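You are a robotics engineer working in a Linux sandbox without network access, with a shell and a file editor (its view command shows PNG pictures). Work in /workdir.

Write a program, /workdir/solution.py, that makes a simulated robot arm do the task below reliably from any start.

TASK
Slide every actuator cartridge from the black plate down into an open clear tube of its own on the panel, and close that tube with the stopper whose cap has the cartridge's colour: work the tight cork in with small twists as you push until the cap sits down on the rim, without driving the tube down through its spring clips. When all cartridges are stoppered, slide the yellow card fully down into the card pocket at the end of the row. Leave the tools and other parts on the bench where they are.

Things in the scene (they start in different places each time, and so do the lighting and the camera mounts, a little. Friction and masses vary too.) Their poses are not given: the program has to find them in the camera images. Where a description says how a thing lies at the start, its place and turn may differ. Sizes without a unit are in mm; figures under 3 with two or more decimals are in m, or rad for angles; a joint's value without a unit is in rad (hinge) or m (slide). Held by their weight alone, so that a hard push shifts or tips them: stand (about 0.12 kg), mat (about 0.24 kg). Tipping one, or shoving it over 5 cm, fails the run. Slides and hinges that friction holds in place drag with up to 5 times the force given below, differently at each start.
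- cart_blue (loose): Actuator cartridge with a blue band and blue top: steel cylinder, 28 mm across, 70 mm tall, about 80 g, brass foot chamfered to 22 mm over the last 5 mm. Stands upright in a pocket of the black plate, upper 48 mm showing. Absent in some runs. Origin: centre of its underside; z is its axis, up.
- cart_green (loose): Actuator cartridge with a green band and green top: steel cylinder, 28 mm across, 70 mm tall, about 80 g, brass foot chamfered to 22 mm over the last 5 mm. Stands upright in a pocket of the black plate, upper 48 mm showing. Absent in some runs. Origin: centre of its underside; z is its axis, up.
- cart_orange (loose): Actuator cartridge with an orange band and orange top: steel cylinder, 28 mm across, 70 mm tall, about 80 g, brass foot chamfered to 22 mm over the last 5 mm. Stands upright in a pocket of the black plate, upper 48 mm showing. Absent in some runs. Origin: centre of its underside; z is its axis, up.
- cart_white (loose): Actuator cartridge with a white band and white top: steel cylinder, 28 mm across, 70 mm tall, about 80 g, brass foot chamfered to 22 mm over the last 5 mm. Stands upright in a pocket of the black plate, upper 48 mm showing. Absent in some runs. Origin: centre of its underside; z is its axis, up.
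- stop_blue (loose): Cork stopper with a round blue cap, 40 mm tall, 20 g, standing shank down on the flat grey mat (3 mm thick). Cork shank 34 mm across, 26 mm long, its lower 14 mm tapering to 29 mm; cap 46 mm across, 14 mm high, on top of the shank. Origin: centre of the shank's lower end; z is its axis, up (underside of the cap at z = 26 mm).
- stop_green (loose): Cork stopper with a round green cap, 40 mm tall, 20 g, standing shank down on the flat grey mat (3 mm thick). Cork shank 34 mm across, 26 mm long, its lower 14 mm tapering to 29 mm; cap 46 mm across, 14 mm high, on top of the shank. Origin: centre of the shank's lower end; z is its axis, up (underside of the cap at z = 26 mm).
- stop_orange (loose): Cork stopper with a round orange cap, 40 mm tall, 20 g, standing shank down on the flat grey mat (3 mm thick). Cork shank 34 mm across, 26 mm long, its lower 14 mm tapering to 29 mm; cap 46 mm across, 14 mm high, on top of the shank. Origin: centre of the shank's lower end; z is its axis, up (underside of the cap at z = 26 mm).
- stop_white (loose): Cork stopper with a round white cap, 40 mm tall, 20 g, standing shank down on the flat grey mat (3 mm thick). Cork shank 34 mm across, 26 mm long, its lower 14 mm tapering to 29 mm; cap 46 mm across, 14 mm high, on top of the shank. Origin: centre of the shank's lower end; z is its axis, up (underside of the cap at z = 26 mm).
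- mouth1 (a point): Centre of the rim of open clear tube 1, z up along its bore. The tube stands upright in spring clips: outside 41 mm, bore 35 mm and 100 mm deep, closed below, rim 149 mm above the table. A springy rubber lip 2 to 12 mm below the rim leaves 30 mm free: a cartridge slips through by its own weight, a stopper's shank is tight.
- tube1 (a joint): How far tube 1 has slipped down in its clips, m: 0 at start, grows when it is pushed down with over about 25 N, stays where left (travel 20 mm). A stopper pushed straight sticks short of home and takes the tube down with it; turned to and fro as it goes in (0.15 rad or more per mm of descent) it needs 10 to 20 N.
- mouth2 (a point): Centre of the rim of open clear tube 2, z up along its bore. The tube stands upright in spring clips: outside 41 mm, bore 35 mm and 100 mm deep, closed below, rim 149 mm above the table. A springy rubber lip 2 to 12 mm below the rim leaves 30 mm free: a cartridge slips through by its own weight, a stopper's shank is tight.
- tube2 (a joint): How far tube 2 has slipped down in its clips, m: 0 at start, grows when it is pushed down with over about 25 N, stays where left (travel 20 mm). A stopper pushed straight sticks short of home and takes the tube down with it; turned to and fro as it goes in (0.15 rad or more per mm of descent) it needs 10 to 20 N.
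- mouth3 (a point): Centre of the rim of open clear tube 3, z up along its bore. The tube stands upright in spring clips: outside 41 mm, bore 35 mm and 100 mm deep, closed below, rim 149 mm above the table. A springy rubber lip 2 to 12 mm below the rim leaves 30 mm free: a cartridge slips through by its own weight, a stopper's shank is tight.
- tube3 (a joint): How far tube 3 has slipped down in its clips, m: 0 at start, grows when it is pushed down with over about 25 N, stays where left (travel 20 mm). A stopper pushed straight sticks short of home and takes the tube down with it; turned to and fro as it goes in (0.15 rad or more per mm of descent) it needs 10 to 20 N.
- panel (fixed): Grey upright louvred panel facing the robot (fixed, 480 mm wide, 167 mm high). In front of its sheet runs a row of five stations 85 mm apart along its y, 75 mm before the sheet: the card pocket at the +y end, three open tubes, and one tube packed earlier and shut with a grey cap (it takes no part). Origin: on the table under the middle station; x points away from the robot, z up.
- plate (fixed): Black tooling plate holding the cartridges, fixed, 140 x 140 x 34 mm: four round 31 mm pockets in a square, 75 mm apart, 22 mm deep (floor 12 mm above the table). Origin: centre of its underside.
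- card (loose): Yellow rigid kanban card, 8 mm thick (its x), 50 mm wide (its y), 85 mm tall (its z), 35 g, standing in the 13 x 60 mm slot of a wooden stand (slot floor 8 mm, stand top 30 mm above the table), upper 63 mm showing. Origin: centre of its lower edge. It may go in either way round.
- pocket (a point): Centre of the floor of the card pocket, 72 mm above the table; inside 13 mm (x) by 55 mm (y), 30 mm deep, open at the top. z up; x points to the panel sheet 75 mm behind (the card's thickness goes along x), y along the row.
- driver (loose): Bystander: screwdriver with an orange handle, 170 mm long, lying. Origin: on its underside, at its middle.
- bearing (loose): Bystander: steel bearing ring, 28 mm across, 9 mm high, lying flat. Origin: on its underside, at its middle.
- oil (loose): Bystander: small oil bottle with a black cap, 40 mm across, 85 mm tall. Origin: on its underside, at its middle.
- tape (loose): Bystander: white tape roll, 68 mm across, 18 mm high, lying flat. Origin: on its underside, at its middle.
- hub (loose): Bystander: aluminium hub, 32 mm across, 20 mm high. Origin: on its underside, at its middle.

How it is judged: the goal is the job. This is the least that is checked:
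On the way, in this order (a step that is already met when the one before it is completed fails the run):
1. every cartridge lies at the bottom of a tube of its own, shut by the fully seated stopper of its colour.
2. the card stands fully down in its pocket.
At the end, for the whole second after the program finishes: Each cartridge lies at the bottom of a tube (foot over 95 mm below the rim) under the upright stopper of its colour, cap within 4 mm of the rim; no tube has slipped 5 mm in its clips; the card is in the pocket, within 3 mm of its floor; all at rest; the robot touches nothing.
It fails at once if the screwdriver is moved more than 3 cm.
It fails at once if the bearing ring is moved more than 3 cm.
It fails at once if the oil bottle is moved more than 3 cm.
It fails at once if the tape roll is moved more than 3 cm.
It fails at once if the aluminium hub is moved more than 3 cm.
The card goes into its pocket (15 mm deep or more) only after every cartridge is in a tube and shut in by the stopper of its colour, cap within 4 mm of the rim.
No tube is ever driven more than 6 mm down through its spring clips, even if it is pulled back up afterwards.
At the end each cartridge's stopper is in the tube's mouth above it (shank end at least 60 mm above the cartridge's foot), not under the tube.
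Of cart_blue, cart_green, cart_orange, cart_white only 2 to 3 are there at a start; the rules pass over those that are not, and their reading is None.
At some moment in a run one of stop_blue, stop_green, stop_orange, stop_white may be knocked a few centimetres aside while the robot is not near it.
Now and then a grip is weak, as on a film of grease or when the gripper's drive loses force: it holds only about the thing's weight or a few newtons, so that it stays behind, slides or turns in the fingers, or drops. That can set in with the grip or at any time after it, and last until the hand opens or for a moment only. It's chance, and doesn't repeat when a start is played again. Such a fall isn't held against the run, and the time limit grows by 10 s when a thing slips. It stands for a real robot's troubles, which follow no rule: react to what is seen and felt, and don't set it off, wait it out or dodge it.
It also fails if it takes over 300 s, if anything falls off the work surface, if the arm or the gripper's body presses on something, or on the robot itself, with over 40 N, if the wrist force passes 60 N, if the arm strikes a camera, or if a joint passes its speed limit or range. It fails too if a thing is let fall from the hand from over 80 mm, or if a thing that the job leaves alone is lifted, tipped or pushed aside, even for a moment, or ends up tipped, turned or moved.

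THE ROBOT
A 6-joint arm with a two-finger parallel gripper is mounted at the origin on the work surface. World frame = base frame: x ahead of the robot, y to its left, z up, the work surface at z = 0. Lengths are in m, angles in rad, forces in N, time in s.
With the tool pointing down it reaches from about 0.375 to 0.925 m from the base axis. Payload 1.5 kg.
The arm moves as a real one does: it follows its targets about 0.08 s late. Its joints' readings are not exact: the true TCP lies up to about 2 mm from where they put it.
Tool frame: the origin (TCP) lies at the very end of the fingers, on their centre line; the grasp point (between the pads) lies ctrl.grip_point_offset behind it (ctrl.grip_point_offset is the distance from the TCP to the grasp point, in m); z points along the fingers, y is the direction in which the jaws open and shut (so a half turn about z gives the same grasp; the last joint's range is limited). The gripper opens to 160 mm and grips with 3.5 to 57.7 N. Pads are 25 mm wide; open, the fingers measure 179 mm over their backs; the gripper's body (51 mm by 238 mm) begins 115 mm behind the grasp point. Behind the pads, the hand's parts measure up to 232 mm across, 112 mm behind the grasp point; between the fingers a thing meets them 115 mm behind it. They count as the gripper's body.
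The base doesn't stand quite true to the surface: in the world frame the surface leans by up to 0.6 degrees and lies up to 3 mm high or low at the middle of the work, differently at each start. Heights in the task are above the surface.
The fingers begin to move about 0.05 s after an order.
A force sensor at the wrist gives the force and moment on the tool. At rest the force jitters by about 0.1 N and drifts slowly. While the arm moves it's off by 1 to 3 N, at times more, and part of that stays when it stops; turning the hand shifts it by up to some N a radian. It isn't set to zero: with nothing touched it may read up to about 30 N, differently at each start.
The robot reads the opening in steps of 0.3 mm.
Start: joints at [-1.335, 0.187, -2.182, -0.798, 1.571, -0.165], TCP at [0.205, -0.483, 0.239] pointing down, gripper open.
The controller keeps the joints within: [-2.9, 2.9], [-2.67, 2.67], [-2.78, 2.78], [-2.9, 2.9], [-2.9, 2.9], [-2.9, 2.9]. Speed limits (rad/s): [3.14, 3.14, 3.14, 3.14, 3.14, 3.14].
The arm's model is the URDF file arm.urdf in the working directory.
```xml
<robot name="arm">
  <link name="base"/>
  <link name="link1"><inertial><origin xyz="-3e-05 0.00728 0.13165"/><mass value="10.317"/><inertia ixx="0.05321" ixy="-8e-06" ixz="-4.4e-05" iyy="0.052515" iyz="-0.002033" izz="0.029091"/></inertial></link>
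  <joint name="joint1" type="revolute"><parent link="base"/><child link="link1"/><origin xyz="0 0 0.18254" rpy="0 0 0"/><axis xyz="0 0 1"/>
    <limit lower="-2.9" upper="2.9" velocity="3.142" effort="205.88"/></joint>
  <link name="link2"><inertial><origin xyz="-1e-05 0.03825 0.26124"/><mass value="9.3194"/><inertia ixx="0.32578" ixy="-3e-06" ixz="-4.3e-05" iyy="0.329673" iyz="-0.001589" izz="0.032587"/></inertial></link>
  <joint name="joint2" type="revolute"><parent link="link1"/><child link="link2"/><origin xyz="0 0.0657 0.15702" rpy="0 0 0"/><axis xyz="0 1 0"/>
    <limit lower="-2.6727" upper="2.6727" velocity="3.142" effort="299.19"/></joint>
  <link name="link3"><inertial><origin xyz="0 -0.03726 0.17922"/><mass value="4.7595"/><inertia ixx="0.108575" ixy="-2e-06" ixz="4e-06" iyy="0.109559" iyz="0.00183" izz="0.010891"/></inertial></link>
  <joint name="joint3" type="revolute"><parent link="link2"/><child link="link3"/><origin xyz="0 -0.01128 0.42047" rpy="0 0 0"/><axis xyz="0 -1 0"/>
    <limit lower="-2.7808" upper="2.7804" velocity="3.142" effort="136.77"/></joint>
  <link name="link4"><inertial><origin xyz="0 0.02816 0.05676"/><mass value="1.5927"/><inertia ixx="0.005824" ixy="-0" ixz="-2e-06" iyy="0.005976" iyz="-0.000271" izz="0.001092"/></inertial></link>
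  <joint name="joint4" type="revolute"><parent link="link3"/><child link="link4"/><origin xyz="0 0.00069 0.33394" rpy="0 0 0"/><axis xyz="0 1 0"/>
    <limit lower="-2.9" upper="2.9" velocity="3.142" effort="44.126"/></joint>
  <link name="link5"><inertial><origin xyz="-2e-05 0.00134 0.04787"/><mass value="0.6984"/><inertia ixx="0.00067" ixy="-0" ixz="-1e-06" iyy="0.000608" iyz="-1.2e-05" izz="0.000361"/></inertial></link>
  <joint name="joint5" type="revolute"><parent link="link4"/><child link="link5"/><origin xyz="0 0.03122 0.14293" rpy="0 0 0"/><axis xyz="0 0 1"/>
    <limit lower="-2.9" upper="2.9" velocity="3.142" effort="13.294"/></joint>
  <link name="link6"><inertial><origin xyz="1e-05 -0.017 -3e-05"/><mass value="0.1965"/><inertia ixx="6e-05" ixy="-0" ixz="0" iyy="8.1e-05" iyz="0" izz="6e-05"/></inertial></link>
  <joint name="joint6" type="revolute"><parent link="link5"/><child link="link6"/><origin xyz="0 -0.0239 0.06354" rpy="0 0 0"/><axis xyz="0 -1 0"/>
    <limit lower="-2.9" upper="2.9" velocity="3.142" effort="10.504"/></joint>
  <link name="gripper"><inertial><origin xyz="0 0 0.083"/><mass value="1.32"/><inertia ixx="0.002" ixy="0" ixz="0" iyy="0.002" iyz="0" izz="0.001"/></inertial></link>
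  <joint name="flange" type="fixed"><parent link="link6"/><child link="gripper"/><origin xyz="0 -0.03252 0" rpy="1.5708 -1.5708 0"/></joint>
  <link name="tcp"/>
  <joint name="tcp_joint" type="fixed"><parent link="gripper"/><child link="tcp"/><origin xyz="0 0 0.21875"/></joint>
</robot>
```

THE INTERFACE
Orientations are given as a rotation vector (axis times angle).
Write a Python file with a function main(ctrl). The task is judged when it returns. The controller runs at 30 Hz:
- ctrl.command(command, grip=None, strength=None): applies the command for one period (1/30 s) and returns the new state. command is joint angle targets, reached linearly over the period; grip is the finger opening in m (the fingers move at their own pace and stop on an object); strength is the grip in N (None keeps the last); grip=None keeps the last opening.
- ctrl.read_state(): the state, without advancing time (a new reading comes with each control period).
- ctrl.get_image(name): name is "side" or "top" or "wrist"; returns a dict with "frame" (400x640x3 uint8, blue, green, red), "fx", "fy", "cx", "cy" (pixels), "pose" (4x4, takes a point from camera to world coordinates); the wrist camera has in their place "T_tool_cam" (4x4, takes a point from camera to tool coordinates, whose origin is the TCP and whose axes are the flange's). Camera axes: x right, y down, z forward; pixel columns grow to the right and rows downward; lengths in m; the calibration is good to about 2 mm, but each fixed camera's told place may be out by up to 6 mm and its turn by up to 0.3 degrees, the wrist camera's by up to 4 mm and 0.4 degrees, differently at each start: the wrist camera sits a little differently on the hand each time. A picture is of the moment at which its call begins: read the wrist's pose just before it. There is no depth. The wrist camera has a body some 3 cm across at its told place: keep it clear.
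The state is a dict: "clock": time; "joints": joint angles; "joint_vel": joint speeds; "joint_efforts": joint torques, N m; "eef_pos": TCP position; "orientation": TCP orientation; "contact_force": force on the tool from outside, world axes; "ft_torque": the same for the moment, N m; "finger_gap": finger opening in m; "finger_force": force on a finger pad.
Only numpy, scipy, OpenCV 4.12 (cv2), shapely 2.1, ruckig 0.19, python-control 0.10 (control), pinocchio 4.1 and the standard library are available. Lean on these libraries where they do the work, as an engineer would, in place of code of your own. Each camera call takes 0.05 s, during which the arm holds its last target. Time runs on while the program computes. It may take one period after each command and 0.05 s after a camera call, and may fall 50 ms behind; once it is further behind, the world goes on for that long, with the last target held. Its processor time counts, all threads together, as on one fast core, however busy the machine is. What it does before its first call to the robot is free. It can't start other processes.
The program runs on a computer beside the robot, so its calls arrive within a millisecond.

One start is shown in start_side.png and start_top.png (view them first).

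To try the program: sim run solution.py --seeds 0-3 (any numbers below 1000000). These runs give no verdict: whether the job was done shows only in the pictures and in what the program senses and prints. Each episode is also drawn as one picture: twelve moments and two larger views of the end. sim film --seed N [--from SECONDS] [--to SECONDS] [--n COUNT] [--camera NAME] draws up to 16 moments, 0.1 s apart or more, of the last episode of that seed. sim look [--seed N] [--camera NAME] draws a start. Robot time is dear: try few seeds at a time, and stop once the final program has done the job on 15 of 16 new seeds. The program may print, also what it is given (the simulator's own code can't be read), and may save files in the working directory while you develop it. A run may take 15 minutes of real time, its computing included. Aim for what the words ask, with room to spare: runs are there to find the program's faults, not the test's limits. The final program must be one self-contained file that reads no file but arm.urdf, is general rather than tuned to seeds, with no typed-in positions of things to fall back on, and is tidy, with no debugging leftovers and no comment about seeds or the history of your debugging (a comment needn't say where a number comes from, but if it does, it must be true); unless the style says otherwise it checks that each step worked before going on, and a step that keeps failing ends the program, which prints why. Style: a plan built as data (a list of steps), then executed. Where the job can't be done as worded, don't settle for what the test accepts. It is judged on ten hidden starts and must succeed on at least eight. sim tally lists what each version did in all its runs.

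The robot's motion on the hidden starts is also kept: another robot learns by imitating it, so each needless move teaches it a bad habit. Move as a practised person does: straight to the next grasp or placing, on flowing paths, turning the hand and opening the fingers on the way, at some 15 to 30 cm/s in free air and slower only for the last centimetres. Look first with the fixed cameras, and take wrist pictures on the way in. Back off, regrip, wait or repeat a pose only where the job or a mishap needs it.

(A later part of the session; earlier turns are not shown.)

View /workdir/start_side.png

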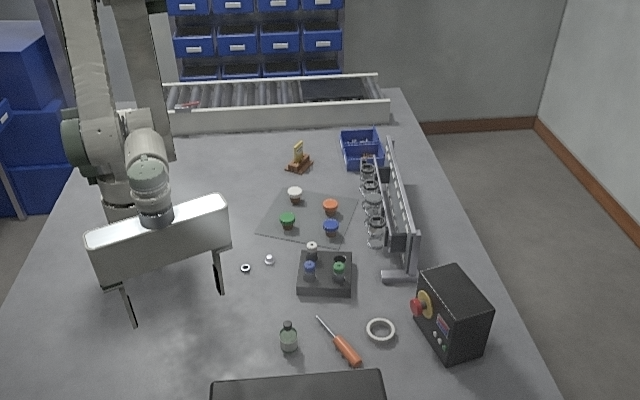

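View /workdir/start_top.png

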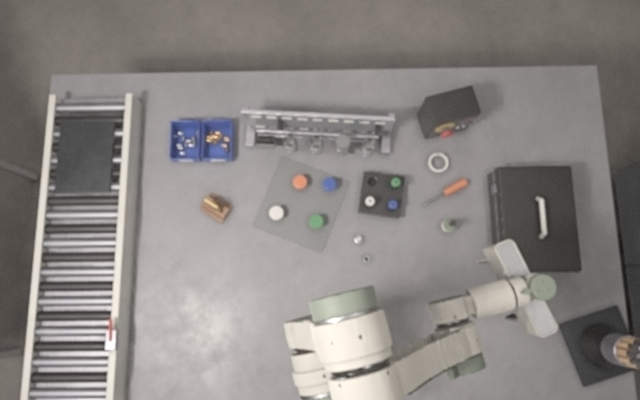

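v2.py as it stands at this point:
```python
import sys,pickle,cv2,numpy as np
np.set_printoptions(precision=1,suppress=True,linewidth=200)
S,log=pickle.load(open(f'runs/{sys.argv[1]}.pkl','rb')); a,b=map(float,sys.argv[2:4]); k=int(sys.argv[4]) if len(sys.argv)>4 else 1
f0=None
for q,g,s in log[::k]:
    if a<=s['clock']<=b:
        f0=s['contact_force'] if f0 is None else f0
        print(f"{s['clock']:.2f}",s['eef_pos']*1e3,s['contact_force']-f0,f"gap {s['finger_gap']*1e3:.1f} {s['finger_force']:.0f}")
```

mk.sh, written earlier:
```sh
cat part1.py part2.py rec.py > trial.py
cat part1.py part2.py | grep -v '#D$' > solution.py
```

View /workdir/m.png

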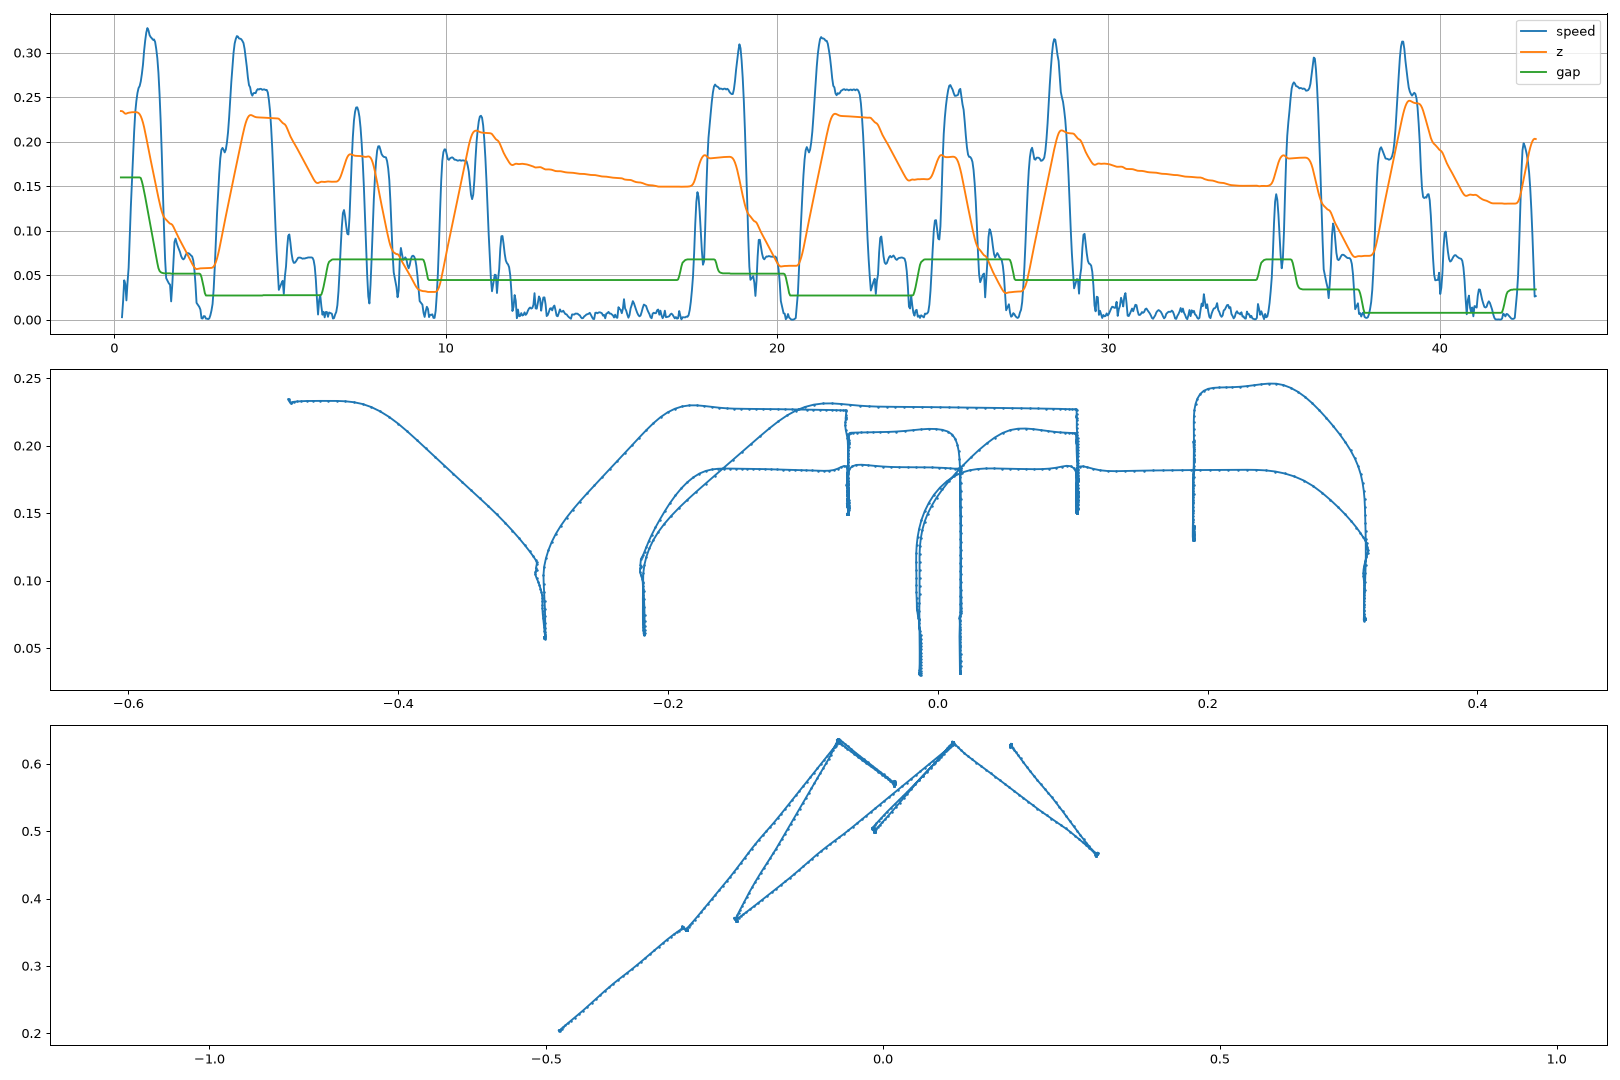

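```bash
cd /workdir && python3 v2.py 210320 2.5 3.1; python3 v2.py 210320 9.3 9.8;  python3 v2.py 210320 37.5 38.1; sim tally | tail -8; sh mk.sh; sed -n '/^# ----* motion/,$p' solution.py; python3 -m pyflakes solution.py; awk 'length>118{print FILENAME":"FNR": "length}' solution.py
```

```text
2.57 [ 353.7 -291.5   57.5] [0. 0. 0.] gap 51.8 0
2.60 [ 353.9 -291.7   57.8] [ 0.1 -0.   0.1] gap 51.1 0
2.63 [ 353.9 -291.7   57.8] [-0.1  0.  -0.2] gap 47.7 0
2.67 [ 353.9 -291.7   57.9] [-0.2  0.1 -0.3] gap 42.3 0
2.70 [ 353.9 -291.8   58. ] [-0.1  0.  -0.2] gap 36.5 0
2.73 [ 354.  -291.9   58.1] [-0.2 -0.1 -0.1] gap 30.0 0
2.77 [ 354.  -291.8   58.1] [-0.1 -0.1 -0.8] gap 27.3 40
2.80 [ 354.  -291.8   58.1] [-0.2 -0.1 -0.8] gap 27.3 40
2.83 [ 354.  -291.8   58.1] [-0.2 -0.  -0.9] gap 27.3 40
2.87 [ 354.  -291.8   58.2] [-0.2 -0.1 -0.9] gap 27.3 40
2.90 [ 353.9 -291.7   58.2] [-0.2 -0.1 -1.2] gap 27.3 40
2.93 [ 353.6 -291.5   58.3] [-0.3 -0.1 -1.5] gap 27.3 40
2.97 [ 353.4 -291.2   58.8] [-0.3 -0.1 -2. ] gap 27.3 40
3.00 [ 353.2 -291.    59.9] [-0.1 -0.1 -2.4] gap 27.3 40
3.03 [ 353.1 -290.8   61.8] [ 0.3 -0.4 -2.6] gap 27.3 40
3.07 [ 353.1 -290.9   64.8] [ 0.   0.  -2.4] gap 27.3 40
3.10 [ 353.1 -291.    68.8] [-0.1  0.2 -2.3] gap 27.3 40
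9.30 [569.   16.6  32.3] [0. 0. 0.] gap 67.9 0
9.33 [568.8  16.6  32.1] [0.4 0.  0. ] gap 67.2 0
9.37 [568.7  16.7  32.1] [ 0.8 -0.1  0.6] gap 63.8 0
9.40 [568.4  16.7  31.9] [ 0.7 -0.3  0.8] gap 58.3 0
9.43 [568.1  16.8  31.6] [0.5 0.  0.6] gap 52.5 0
9.47 [567.8  16.8  31.3] [0.3 0.5 0.3] gap 46.0 0
9.50 [567.9  16.8  31.3] [-0.4  0.1  1.7] gap 44.7 55
9.53 [568.1  16.7  31.3] [-0.5  0.   2.3] gap 44.7 55
9.57 [568.2  16.7  31.3] [-0.5  0.1  2.4] gap 44.7 55
9.60 [568.5  16.7  31.3] [-0.4  0.   2.6] gap 44.7 55
9.63 [568.5  16.7  31.3] [-0.2  0.1  2.2] gap 44.7 55
9.67 [568.5  16.7  31.3] [0.3 0.  0.2] gap 44.7 55
9.70 [568.2  16.7  31.4] [ 0.7 -0.1 -0.2] gap 44.7 55
9.73 [567.5  16.7  32.1] [ 0.3 -0.2 -0.9] gap 44.7 55
9.77 [567.   16.8  33.8] [ 0.1 -0.3 -1.7] gap 44.7 55
9.80 [566.8  16.9  36.6] [ 0.   0.2 -1.7] gap 44.7 55
37.53 [465.1 316.7  71.4] [0. 0. 0.] gap 34.1 0
37.57 [465.2 316.9  71.5] [ 0.1 -0.  -0.1] gap 33.1 0
37.60 [465.  316.8  71.4] [-0.5 -0.4 -0.7] gap 29.7 0
37.63 [464.9 316.8  71.4] [-0.5 -0.6 -0.8] gap 24.6 0
37.67 [465.  316.9  71.5] [-0.2 -0.4 -0.7] gap 18.4 0
37.70 [465.2 317.   71.7] [-0.1 -0.4 -0.3] gap 11.9 0
37.73 [465.2 317.   71.8] [ 0.  -0.3 -0.5] gap 7.8 35
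37.77 [465.1 316.9  71.8] [-0.  -0.4 -0.6] gap 7.8 35
37.80 [465.1 316.9  71.8] [-0.  -0.3 -0.8] gap 7.8 35
37.83 [465.  316.9  71.8] [-0.  -0.2 -0.7] gap 7.8 35
37.87 [464.8 316.8  71.8] [ 0.1 -0.1 -0.8] gap 7.8 35
37.90 [464.5 316.6  72. ] [-0.2 -0.  -1.3] gap 7.8 24
37.93 [464.  316.4  72.4] [-0.3 -0.1 -1.7] gap 7.8 18
37.97 [463.5 316.1  73.4] [-0.3 -0.  -2.2] gap 7.8 17
38.00 [463.2 315.9  75.2] [-0.5 -0.4 -2.7] gap 7.8 17
38.03 [463.  315.8  78.1] [-0.6 -0.6 -2.9] gap 7.8 17
38.07 [463.1 315.9  82.1] [-0.3 -0.6 -3.1] gap 7.8 17
38.10 [463.5 316.1  87.2] [-0.2 -0.2 -1.7] gap 7.8 17
version 11, trial.py: 6 runs, on seeds 11-12,15-18; peak wrist force 26 N, highest fall 44 mm, largest shift of a thing to be left alone 1 mm
version 12, trial.py: 4 runs, on seeds 17-20; peak wrist force 23 N, highest fall 44 mm, largest shift of a thing to be left alone 0 mm
version 13, trial.py: 4 runs, on seeds 17-20; peak wrist force 20 N, highest fall 46 mm, largest shift of a thing to be left alone 0 mm
version 14, trial_a.py: 8 runs, on seeds 40-47; peak wrist force 25 N, highest fall 48 mm, largest shift of a thing to be left alone 1 mm
version 15, exp.py: 3 runs, on seeds 48-50; peak wrist force 4 N, highest fall 162 mm, largest shift of a thing to be left alone 3 mm
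version 16, exp.py: 2 runs, on seeds 46-47; peak wrist force 24 N, highest fall 63 mm, largest shift of a thing to be left alone 0 mm
version 17, trial.py: 1 runs, on seeds 42; peak wrist force 20 N, highest fall 44 mm, largest shift of a thing to be left alone 0 mm
The program as it stands hasn't run.
# -------------------------------------------------------------------- motion

TRAVEL_SPEED, CLIMB_SPEED, ENTRY_SPEED, TURN_SPEED = 0.26, 0.18, 0.07, 1.5
MIN_REACH = 0.39
MAX_TRIM = np.array([0.012, 0.012, 0, 0.04, 0.04, 0])
BENCH_CLUTTER_Z = 0.095     # the tallest things in front of the panel
_, _, UP, _, LEAN = np.eye(5)


def hand_rotation(yaw, lean):
    """Fingers down, tool x (the camera's side) at yaw, the body leaning back from it."""
    return Rotation.from_euler("ZYX", (yaw, -lean, np.pi)).as_matrix()


class Stroke:
    """A jerk-limited displacement (x, y, z, yaw, lean) from rest to rest.
    Strokes that overlap in time add up to a flowing path."""

    def __init__(self, shift, speed, bulge=0.0):
        self.shift, self.bulge, self.start = np.array(shift, float), bulge, 0.0
        scale = max(np.linalg.norm(self.shift[:3]), np.linalg.norm(self.shift[3:]) * speed / TURN_SPEED, 1e-6)
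        limits, self.profile = InputParameter(1), Trajectory(1)
        limits.target_position = [1.0]
        limits.max_velocity, limits.max_acceleration, limits.max_jerk = ([v / scale] for v in (speed, 0.9, 4.5))
        Ruckig(1).calculate(limits, self.profile)
        self.duration = self.profile.duration

    @property
    def end(self):
        return self.start + self.duration

    def at(self, time):
        s = self.profile.at_time(min(max(time - self.start, 0), self.duration))[0][0]
        return self.shift * s + self.bulge * 4 * s * (1 - s)

    def sampled(self):
        times = np.linspace(0, self.duration, 40)
        return times, np.array([self.at(self.start + t) for t in times])


class Arm:
    """Plays strokes on the robot.  Poses are (x, y, z, yaw, lean) of the fingertips."""

    def __init__(self, ctrl):
        self.ctrl = ctrl
        self.model = pin.buildModelFromUrdf("arm.urdf")
        self.data, self.tcp = self.model.createData(), self.model.getFrameId("tcp")
        self.state = ctrl.read_state()
        self.joints = self.state["joints"].copy()
        x_axis = self.tool[:3, 0]
        self.base = np.r_[self.tool[:3, 3], np.arctan2(x_axis[1], x_axis[0]), np.arcsin(x_axis[2])]
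        self.time, self.strokes = 0.0, []
        self.opening, self.strength, self.held_width = None, None, None
        self.force_zero = self.state["contact_force"]
        self.recent = deque([self.base], maxlen=4)      # the arm runs three periods late
        self.trim = np.zeros(6)

    @property
    def tool(self):
        return transform(self.state["eef_pos"], self.state["orientation"])

    @property
    def force(self):
        return self.state["contact_force"] - self.force_zero

    @property
    def pose(self):
        return self.base + sum(stroke.at(self.time) for stroke in self.strokes)

    @property
    def goal(self):
        return self.base + sum(stroke.shift for stroke in self.strokes)

    @property
    def end(self):
        return max([self.time] + [stroke.end for stroke in self.strokes])

    def solve(self, pose):
        """Joint angles for a pose, by Newton steps from the present ones; None if out of range."""
        target = pin.SE3(pin.exp3(self.trim[3:]) @ hand_rotation(*pose[3:]), pose[:3] + self.trim[:3])
        q = self.joints
        for _ in range(40):
            pin.framesForwardKinematics(self.model, self.data, q)
            error = pin.log6(self.data.oMf[self.tcp].actInv(target)).vector
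            if np.abs(error).max() < 1e-6:
                return q if np.all(np.abs(q) < self.model.upperPositionLimit - 0.03) else None
            step = np.linalg.solve(pin.computeFrameJacobian(self.model, self.data, q, self.tcp), error)
            q = q + step * min(1, 0.3 / np.abs(step).max())
        return None

    def update_trim(self):
        """The joints give under load and friction.  While the hand is not travelling,
        integrate away the sideways shift and the tilt this causes; leave it soft along z."""
        self.recent.append(self.pose)
        due, tool = self.recent[0], self.tool
        if np.linalg.norm((self.recent[-1] - due)[:2]) > 0.002:
            self.trim *= 0.85
            return
        tilt = np.cross(tool[:3, 2], hand_rotation(*due[3:])[:, 2])
        self.trim += 4.0 * DT * np.r_[due[:2] - tool[:2, 3], 0, tilt[:2], 0]
        self.trim = np.clip(self.trim, -MAX_TRIM, MAX_TRIM)

    def tick(self):
        self.time += DT
        self.update_trim()
        joints = self.solve(self.pose)
        if joints is None:
            self.halt()
            raise Mishap("the path is out of the arm's range")
        self.joints = self.joints + np.clip(joints - self.joints, -2.7 * DT, 2.7 * DT)
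        self.state = self.ctrl.command(self.joints, grip=self.opening, strength=self.strength)
        self.base = self.base + sum(s.shift for s in self.strokes if s.end <= self.time)
        self.strokes = [s for s in self.strokes if s.end > self.time]
        if self.held_width and self.state["finger_gap"] < 0.6 * self.held_width:
            self.held_width = None
            raise Slip("it slipped out of the fingers")

    def add(self, stroke, start=0.0):
        stroke.start = max(start, self.time)
        self.strokes.append(stroke)
        return stroke

    def run(self, until=None):
        until = self.end if until is None else until
        while self.time < until - 1e-6:
            self.tick()

    def wait(self, seconds):
        self.run(self.time + seconds)

    def halt(self):
        self.base, self.strokes = self.pose, []

    def brake(self):
        """Give up the planned path and come smoothly to rest."""
        before = self.base + sum(stroke.at(self.time - DT) for stroke in self.strokes)
        self.halt()
        step = self.base - before
        for share in np.linspace(1, 0, 7)[1:]:
            self.base = self.base + share * step
            self.tick()

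    def ease_off(self):
        """Stop pressing on what the hand touches, without moving it."""
        self.halt()
        lift, trim = self.tool[2, 3] - self.base[2], self.trim
        for share in np.linspace(1, 0, 7)[1:]:
            self.base, self.trim = self.base + UP * lift / 6, trim * share
            self.tick()

    def give_way(self, rate):
        """The sideways step by which the hand yields to the force on it."""
        return rate * (self.force[:2] - np.clip(self.force[:2], -1.5, 1.5))

    def run_until_touch(self, limit):
        """Run the queued strokes; stop and return True if something pushes back from below."""
        end = self.end + 0.07
        while self.time < end:
            self.base = self.base + np.r_[self.give_way(6e-5), 0, 0, 0]
            self.tick()
            if self.force[2] > limit:
                self.halt()
                self.base[2] = self.tool[2, 3] - 0.002      # the target had run ahead of the hand
                return True
        return False

    def feel_way_down(self, goal_z):
        """Press on lightly and yield sideways; where the held part sticks, circle to find its hole."""
        centre, lowest, stuck = self.base.copy(), self.tool[2, 3], 0
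        while stuck < 110:
            if self.tool[2, 3] < goal_z + 0.002:
                return True
            if self.tool[2, 3] < lowest - 0.002:
                centre[:2] = self.tool[:2, 3] if stuck > 10 else centre[:2]
                lowest, stuck = self.tool[2, 3], 0
            stuck += 1
            centre[:2] += self.give_way(8e-5)
            centre[2] += np.clip(1.5e-4 * (self.force[2] - 6.0), -0.001, 0.001)
            centre[2] = max(centre[2], goal_z - 0.002)
            radius, angle = 0.0045 * np.clip((stuck - 10) / 80, 0, 1), 0.3 * stuck
            self.base = centre + radius * np.array([np.cos(angle), np.sin(angle), 0, 0, 0])
            self.tick()
        return False

    def zero_force(self, ticks=3):
        readings = []
        for _ in range(ticks):
            self.tick()
            readings.append(self.state["contact_force"])
        self.force_zero = np.mean(readings, axis=0)

    def close_on(self, kind):
        self.opening, self.strength = 0.0, kind.strength
        for _ in range(30):
            self.tick()
            if self.state["finger_force"] > 0.6 * kind.strength or self.state["finger_gap"] < 0.5 * kind.width:
                break
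        if abs(self.state["finger_gap"] - kind.width) > 0.003:
            raise Mishap(f"the fingers closed to {self.state['finger_gap'] * 1000:.0f} mm")
        self.held_width = kind.width

    def release(self, opening):
        self.opening, self.held_width = opening, None
        for _ in range(20):
            self.tick()
            if self.state["finger_gap"] > opening - 0.004:
                break

    def travel(self, goal, exit_z, floor):
        """Queue an up, across and down path to goal, its corners rounded as far as the
        height floor(points) allows.  The hand goes straight up as far as exit_z."""
        start = self.goal
        middle = (start + goal)[:2] / 2
        bulge = np.r_[middle * max(MIN_REACH / np.linalg.norm(middle) - 1, 0), 0, 0, 0]
        across = Stroke((goal - start) * (1 - UP), TRAVEL_SPEED, bulge)
        times, path = across.sampled()
        path = (start + path)[:, :2]
        need = floor(path, exit_z + np.linalg.norm(path - start[:2], axis=1),
                     goal[2] + np.linalg.norm(path - goal[:2], axis=1))
        cruise = max(need.max(), start[2], goal[2])
        up, down = Stroke(UP * (cruise - start[2]), CLIMB_SPEED), Stroke(UP * (goal[2] - cruise), CLIMB_SPEED)
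        up_times, rise = up.sampled()
        down_times, fall = down.sampled()
        self.add(up, self.end)
        self.add(across, up.start + np.max(np.interp(need - start[2], rise[:, 2], up_times) - times))
        self.add(down, max(up.end, across.start + np.max(times - np.interp(cruise - need, -fall[:, 2], down_times))))


# ---------------------------------------------------------------------- the job

HOVER = 0.033               # height of the last look above what the hand then enters
OVERVIEW_Z = 0.20
BODY_BEHIND_TIP = 0.123
PUSH_LIMIT, SEAT_FORCE = 21.0, 17.0     # the clips give at about 25 N
TWIST_ANGLE, TWIST_RATE, TWIST_PER_METRE = 0.25, 9.0, 190.0
TIP_ANGLE, SHOULDER_BELOW_TOP = 0.10, 0.026
ATTEMPTS = 4


def footprint(x0, x1, half_width, origin, yaw):
    shape = affinity.rotate(box(x0, -half_width, x1, half_width), yaw, origin=(0, 0), use_radians=True)
    return affinity.translate(shape, *origin)


class Job:
    """What is known of the bench, and the skills that the plan's steps name."""

    def __init__(self, ctrl):
        self.ctrl, self.arm = ctrl, Arm(ctrl)
        top = self.fixed_view("top")
        self.camera, agreement = calibrate_wrist_camera(ctrl.get_image("wrist"), self.arm.state["finger_gap"])
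        self.panel = find_panel(top)
        self.open_stations = sorted(TUBE_STATIONS, key=lambda s: roughness(top, self.panel, s))[1:]
        self.cartridges = find_cartridges(top)
        self.stoppers = {part.colour: part for part in find_stoppers(top, self.cartridges)}
        self.card = find_card(top)
        self.bottle = find_bottle(top)
        if agreement < 0.5:
            raise Mishap("the wrist camera does not show the finger pads")
        if not self.cartridges or not self.card or any(c.colour not in self.stoppers for c in self.cartridges):
< truncated lines 320-434 >
... 0.003, 1e-6))
        return height_on_axis(pose[:3], view.eye, top) - top[2] if agreement > 0.35 else None

    def check_grip(self):
        """See whether the held stopper has slid along the fingers, and allow for it."""
        rise = self.cap_rise(self.wrist_view(mask_load=False), apply(self.arm.tool, self.grip))
        if rise is None:
            raise Mishap("it has turned in the fingers")
        if abs(rise) > 0.003:
            self.grasp_tool[2, 3] -= rise

    # Moving about

    def near_panel(self, points, margin=0.035):
        local = apply(np.linalg.inv(placed(self.panel)), np.c_[points, np.zeros(len(points))])
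        return (local[:, 0] > -CAP_RADIUS - margin) & (abs(local[:, 1]) < SHEET_RAIL[2] + margin)

    def clear_z(self, top):
        """Height above which things may move sideways over a part's top."""
        return max(top[2], (self.panel[2] + RIM_Z + CAP_HEIGHT) * self.near_panel([top[:2]])[0])

    def travel(self, goal):
        """Queue a path to goal that keeps the hand and its load over the bench's things and the panel."""
        def floor(path, from_start, from_goal):
            zone = self.near_panel(path)
            bench = np.minimum(np.minimum(from_start, from_goal), BENCH_CLUTTER_Z + hang + 0.015)
            panel = np.full(len(path), PANEL_TOP_Z + hang + 0.015)
            for end, slope in ((0, from_start), (-1, from_goal)):
                if zone[end]:
                    panel = np.minimum(panel, slope)
            return np.where(zone, panel, bench)

        hang = self.held.kind.hang if self.held else 0.0
        self.arm.travel(goal, self.exit_z, floor)
        self.exit_z = 0.0

    def approach(self, hover, goal, look, opening=None):
        """Travel to hover and go on towards goal.  look() is called as the hand slows
        and returns a better goal."""
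        arm = self.arm
        speed = ENTRY_SPEED if hover[2] - goal[2] < 0.09 else CLIMB_SPEED
        self.travel(hover)
        arrival = arm.end
        arm.add(Stroke(goal - hover, speed), arrival - 0.22)
        arm.run((arm.time + arrival) / 2 - 0.15)
        arm.opening = opening or arm.opening
        arm.run(arrival - 0.03)
        better = look()
        if np.linalg.norm((better - goal)[:2]) > 0.010 or np.abs(better - goal)[3:].max() > 0.15:
            arm.brake()
            if not self.held and self.near_panel([better[:2]])[0]:
                arm.add(Stroke(UP * max(PANEL_TOP_Z + 0.01 - arm.goal[2], 0), CLIMB_SPEED))
                speed = CLIMB_SPEED
            shift = arm.add(Stroke((better - arm.goal) * (1 - UP), TRAVEL_SPEED), arm.end - 0.15)
            arm.add(Stroke(better - arm.goal, speed), shift.end - 0.25)
        else:
            arm.add(Stroke(better - goal, ENTRY_SPEED))

    def lower_in(self):
        """Finish the descent that is under way, easing past anything that resists it."""
        arm, goal_z = self.arm, self.arm.goal[2]
        arm.zero_force()
        if arm.run_until_touch(5.0):
            if not arm.feel_way_down(goal_z):
                raise Mishap("it does not go in")

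    def choose_grasp(self, part):
        """The hand pose for a part that leaves the fingers and the body the most room."""
        kind = part.kind
        tip = part.top - (0, 0, kind.bite)
        if kind is CARD:
            nearest = self.panel[3] + np.pi / 2
            yaws = [nearest + wrap(part.yaw - nearest, np.pi)]
        else:
            yaws = self.panel[3] + np.arange(-1.4, 1.5, 0.2)
        low = [Point(p.top[:2]).buffer(CARD_WIDTH if p.kind is CARD else p.kind.width / 2, 4)
               for p in self.on_bench if p is not part and p.top[2] > tip[2] - 0.005]
        tubes = [Point(self.on_panel(s, RIM_Z)[:2]).buffer(CAP_RADIUS, 4) for s in TUBE_STATIONS]
        rack = footprint(-0.012, SHEET_RAIL[1], SHEET_RAIL[2], self.panel[:2], self.panel[3])
        tall = unary_union([*tubes, rack])
        low = unary_union([*low, tall, Point(self.bottle[:2]).buffer(BOTTLE_RADIUS, 4)])
        options = []
        for yaw, lean in itertools.product(yaws, (0.0, 0.1, 0.2, 0.3)):
            room = footprint(-0.013, 0.013, kind.opening / 2 + 0.012, tip[:2], yaw).distance(low)
            if tip[2] + BODY_BEHIND_TIP < PANEL_TOP_Z + 0.008:
                back = BODY_BEHIND_TIP * np.sin(lean)
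                room = min(room, footprint(-0.026 - back, 0.026 - back, 0.12, tip[:2], yaw).distance(tall))
            cost = 400 * max(0.008 - room, 0) + 0.5 * abs(yaw - self.panel[3]) + 4 * lean
            options.append((cost, yaw, lean))
        _, yaw, lean = min(options)
        offset = self.ctrl.grip_point_offset
        return np.r_[tip + (0, 0, offset) + hand_rotation(yaw, lean)[:, 2] * offset, yaw, lean]

    def hover_over(self, part, grasp):
        """The pose above a grasp from which to look, leaning back if the tubes would hide the part."""
        hover = grasp + UP * (self.clear_z(part.top) + HOVER - grasp[2])
        while hover[4] < 0.35:
            eye = hover[:3] + hand_rotation(*hover[3:]) @ self.camera[:3, 3]
            if not self.near_panel([along_sight(part.top, eye, RIM_Z)[:2]], 0.018)[0]:
                break
            hover += 0.05 * LEAN
        return hover

    def holding_at(self, top, yaw):
        """The hand pose that puts the held part's top at a point."""
        lean = self.arm.goal[4]
        return np.r_[top - hand_rotation(yaw, lean) @ self.grip, yaw, lean]

    def carry(self, station, mouth_z, depth, yaw, look):
        """Bring the held part over a station and lower its foot this deep into the mouth."""
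        def goal():
            return self.holding_at(self.on_panel(station, mouth_z) + (0, 0, kind.height - depth), yaw)

        def better_goal():
            look()
            return goal()

        kind = self.held.kind
        try:
            self.approach(goal() + UP * (depth + HOVER), goal(), better_goal)
            self.lower_in()
        except Slip:        # right over the mouth it may well have dropped in, as the next check will show
            if np.linalg.norm((self.arm.tool[:3, 3] - self.on_panel(station, mouth_z))[:2]) > 0.01:
                raise
            self.arm.brake()

    def take_hold(self, part):
        self.arm.close_on(part.kind)
        self.held, self.grasp_tool = part, self.arm.tool

    def let_go(self, opening):
        self.held = None
        self.arm.release(opening)

    def work_cork_in(self, seat):
        """Push the held stopper down with small twists until it goes no further.
        It is tipped a little on the way, so that its shoulder passes the pads of the
        lip one by one: all at once they take as much force as the clips can hold."""
        arm = self.arm
        yaw, lean = arm.pose[3:]
        shoulder = self.grip + hand_rotation(yaw, lean).T @ (0, 0, -SHOULDER_BELOW_TOP)
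        aim = arm.pose[:3] + hand_rotation(yaw, lean) @ shoulder
        twist, tip, depths, pushes = 0.0, 0.0, [], []
        for tick in range(1, 450):
            depth = SHANK_LENGTH + seat[2] - SHOULDER_BELOW_TOP - apply(arm.tool, shoulder)[2]
            force = arm.force
            depths.append(depth)
            pushes.append(force[2])
            past_lip = max(depths) > 0.0225
            wanted = 0.0 if past_lip else TIP_ANGLE * np.clip((depth - 0.004) / 0.007, 0, 1)
            tip += np.clip(wanted - tip, -0.006, 0.006)
            turn = TWIST_ANGLE * min(tick / 5, 1) * np.sin(TWIST_RATE * tick * DT) - twist
            twist += turn
            limit = SEAT_FORCE if depth > SHANK_LENGTH - 0.002 else PUSH_LIMIT
            aim[2] -= abs(turn) / TWIST_PER_METRE * np.clip((limit - force[2]) / 5, -1, 1)
            aim[:2] += arm.give_way(3e-5)
            arm.base = np.r_[aim - hand_rotation(yaw + twist, lean - tip) @ shoulder, yaw + twist, lean - tip]
            arm.tick()
            patience = 10 if past_lip else 45
            stalled = tick > patience and depth - depths[-patience] < 0.0003 and force[2] > limit - 4
            sliding = depth > 0.018 and tick > 20 and max(pushes[-20:]) < 5.0
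            if stalled and (tip == 0 or not past_lip) or sliding or depth > SHANK_LENGTH + 0.005:
                break
        arm.ease_off()
        if max(depths) < 0.013:
            raise Mishap("it jams in the tube's mouth")
        return past_lip

    # Skills

    def pick(self, part):
        def look():
            if not self.survey(self.wrist_view(), part):
                raise Mishap("it is not where it was")
            return self.choose_grasp(part)

        arm, kind = self.arm, part.kind
        grasp = self.choose_grasp(part)
        self.approach(self.hover_over(part, grasp), grasp, look, kind.opening)
        arm.run()
        self.exit_z = self.clear_z(part.top) + 0.005
        view = self.wrist_view()
        pose = fit_top(view, kind, np.r_[part.top, part.yaw], 0.002)
        if pose is not None:
            self.record(view, part, pose)
        self.take_hold(part)
        if self.near_panel([part.top[:2]])[0]:
            self.exit_z += kind.hang
        else:
            self.exit_z = arm.pose[2] + (0.008 if kind is STOPPER else 0.027)

    def slide_into_tube(self, part, station):
        def look():
            view = self.wrist_view()
            self.survey(view)
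            self.measure_station(view, station)
            return view

        self.carry(station, RIM_Z, part.kind.hang - 0.006, self.panel[3], look)
        self.let_go(STOPPER.opening)
        self.exit_z = self.arm.pose[2] + 0.005
        if not self.holds_cartridge(look(), station):
            raise Mishap("it is not at the bottom of the tube")

    def twist_into_tube(self, part, station):
        arm = self.arm
        self.carry(station, RIM_Z, 0.002, self.panel[3], self.check_grip)
        seat = self.on_panel(station, RIM_Z) + (0, 0, CAP_HEIGHT)
        for _ in range(ATTEMPTS):
            felt_home = arm.held_width and self.work_cork_in(seat)
            arm.add(Stroke(LEAN * -arm.goal[4], ENTRY_SPEED))
            self.let_go(STOPPER.opening)
            arm.run()
            self.exit_z = seat[2] + SHANK_LENGTH
            rise = self.cap_rise(self.wrist_view(), seat, 0.009)
            if rise is None:
                raise Mishap("it is not in the tube's mouth")
            if rise < (0.003 if felt_home else 0.001):
                self.exit_z = seat[2] + 0.004
                self.open_stations.remove(station)
                return
            print(f"The {part} stands {rise * 1000:.0f} mm proud; gripping it afresh.")
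            top = seat + (0, 0, rise)
            arm.add(Stroke(np.r_[top - (0, 0, STOPPER.bite), self.panel[3], 0] - arm.goal, ENTRY_SPEED))
            arm.run()
            arm.zero_force()
            self.take_hold(Part(STOPPER, part.colour, top))
        self.let_go(STOPPER.opening)
        raise Mishap("its cap does not come down to the rim")

    def slide_into_pocket(self, part, station):
        arm, depth = self.arm, POCKET_TOP_Z - POCKET_FLOOR_Z
        self.carry(station, POCKET_TOP_Z, depth - 0.005, self.panel[3] + np.pi / 2,
                   lambda: self.measure_station(self.wrist_view(), station))
        home = self.on_panel(station, POCKET_TOP_Z) + (0, 0, CARD.height - depth)
        if arm.held_width:
            arm.add(Stroke(UP * -0.010, 0.018))
            arm.run_until_touch(3.0)
            arm.ease_off()
        self.let_go(CARD.opening)
        self.exit_z = home[2] + depth
        pose = locate(self.wrist_view(), Part(CARD, part.colour, home, arm.pose[3]), 0.02)
        if pose is None or np.linalg.norm(pose[:3] - home) > 0.005:
            raise Mishap("it is not down in the pocket")

    def put_back(self, part):
        """Stand the held part where it came from, so that it can be gripped afresh."""
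        goal = self.holding_at(part.top + (0, 0, 0.002), self.choose_grasp(part)[3])
        hover = goal + UP * (self.clear_z(part.top) - part.top[2] + 2 * HOVER)
        self.exit_z = RIM_Z + CAP_HEIGHT + part.kind.hang
        self.approach(hover, goal, lambda: goal)
        self.arm.zero_force()
        if self.arm.run_until_touch(3.0) and part.kind is not STOPPER:
            self.arm.feel_way_down(goal[2] + 0.005)
        self.arm.ease_off()

    def recover(self, part):
        """After a mishap, free the hand and find the part standing ready for another try."""
        arm = self.arm
        arm.brake()
        if arm.held_width:
            self.put_back(part)
        self.let_go(part.kind.opening)
        self.exit_z = self.clear_z(part.top) + 0.005
        part.moved = True
        if self.survey(self.wrist_view(), part):
            return
        self.exit_z = max(self.exit_z, arm.pose[2] + 0.02)
        self.travel(np.r_[part.top[:2], OVERVIEW_Z, self.panel[3], 0.2])
        arm.run()
        if not self.survey(self.wrist_view(), part, wide=True):
            raise Mishap(f"the {part} has fallen over or is out of sight")

    def withdraw(self):
        self.arm.add(Stroke(UP * 0.07, CLIMB_SPEED))
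        self.arm.run()


# --------------------------------------------------------------------- the plan

class Step(NamedTuple):
    """Fetch a part and put it into a station with the given skill."""
    part: Part
    skill: Callable
    station: float


def build_plan(job):
    """Each cartridge followed by its stopper, in the shortest order; the card last."""
    def steps_for(cartridges, stations):
        steps = []
        for cartridge, station in zip(cartridges, stations):
            steps += [Step(cartridge, Job.slide_into_tube, station),
                      Step(job.stoppers[cartridge.colour], Job.twist_into_tube, station)]
        return steps + [Step(job.card, Job.slide_into_pocket, POCKET_STATION)]

    def length(steps):
        stops = [p[:2] for step in steps for p in (step.part.top, job.on_panel(step.station, RIM_Z))]
        return np.linalg.norm(np.diff([job.arm.pose[:2], *stops], axis=0), axis=1).sum()

    return min((steps_for(cartridges, stations)
                for cartridges in itertools.permutations(job.cartridges)
                for stations in itertools.permutations(job.open_stations, len(cartridges))), key=length)


def execute(job, step):
    for attempt in range(1, ATTEMPTS + 1):
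        try:
            job.pick(step.part)
            step.skill(job, step.part, step.station)
        except Mishap as mishap:
            print(f"The {step.part}, attempt {attempt}: {mishap}.")
            job.recover(step.part)
        else:
            job.on_bench.remove(step.part)
            return
    raise Mishap(f"the {step.part} could not be put in place")


def main(ctrl):
    try:
        job = Job(ctrl)
        for step in build_plan(job):
            execute(job, step)
        job.withdraw()
        print("Done: every cartridge is stoppered and the card is in its pocket.")
    except Mishap as mishap:
        print(f"Stopped: {mishap}.")
```

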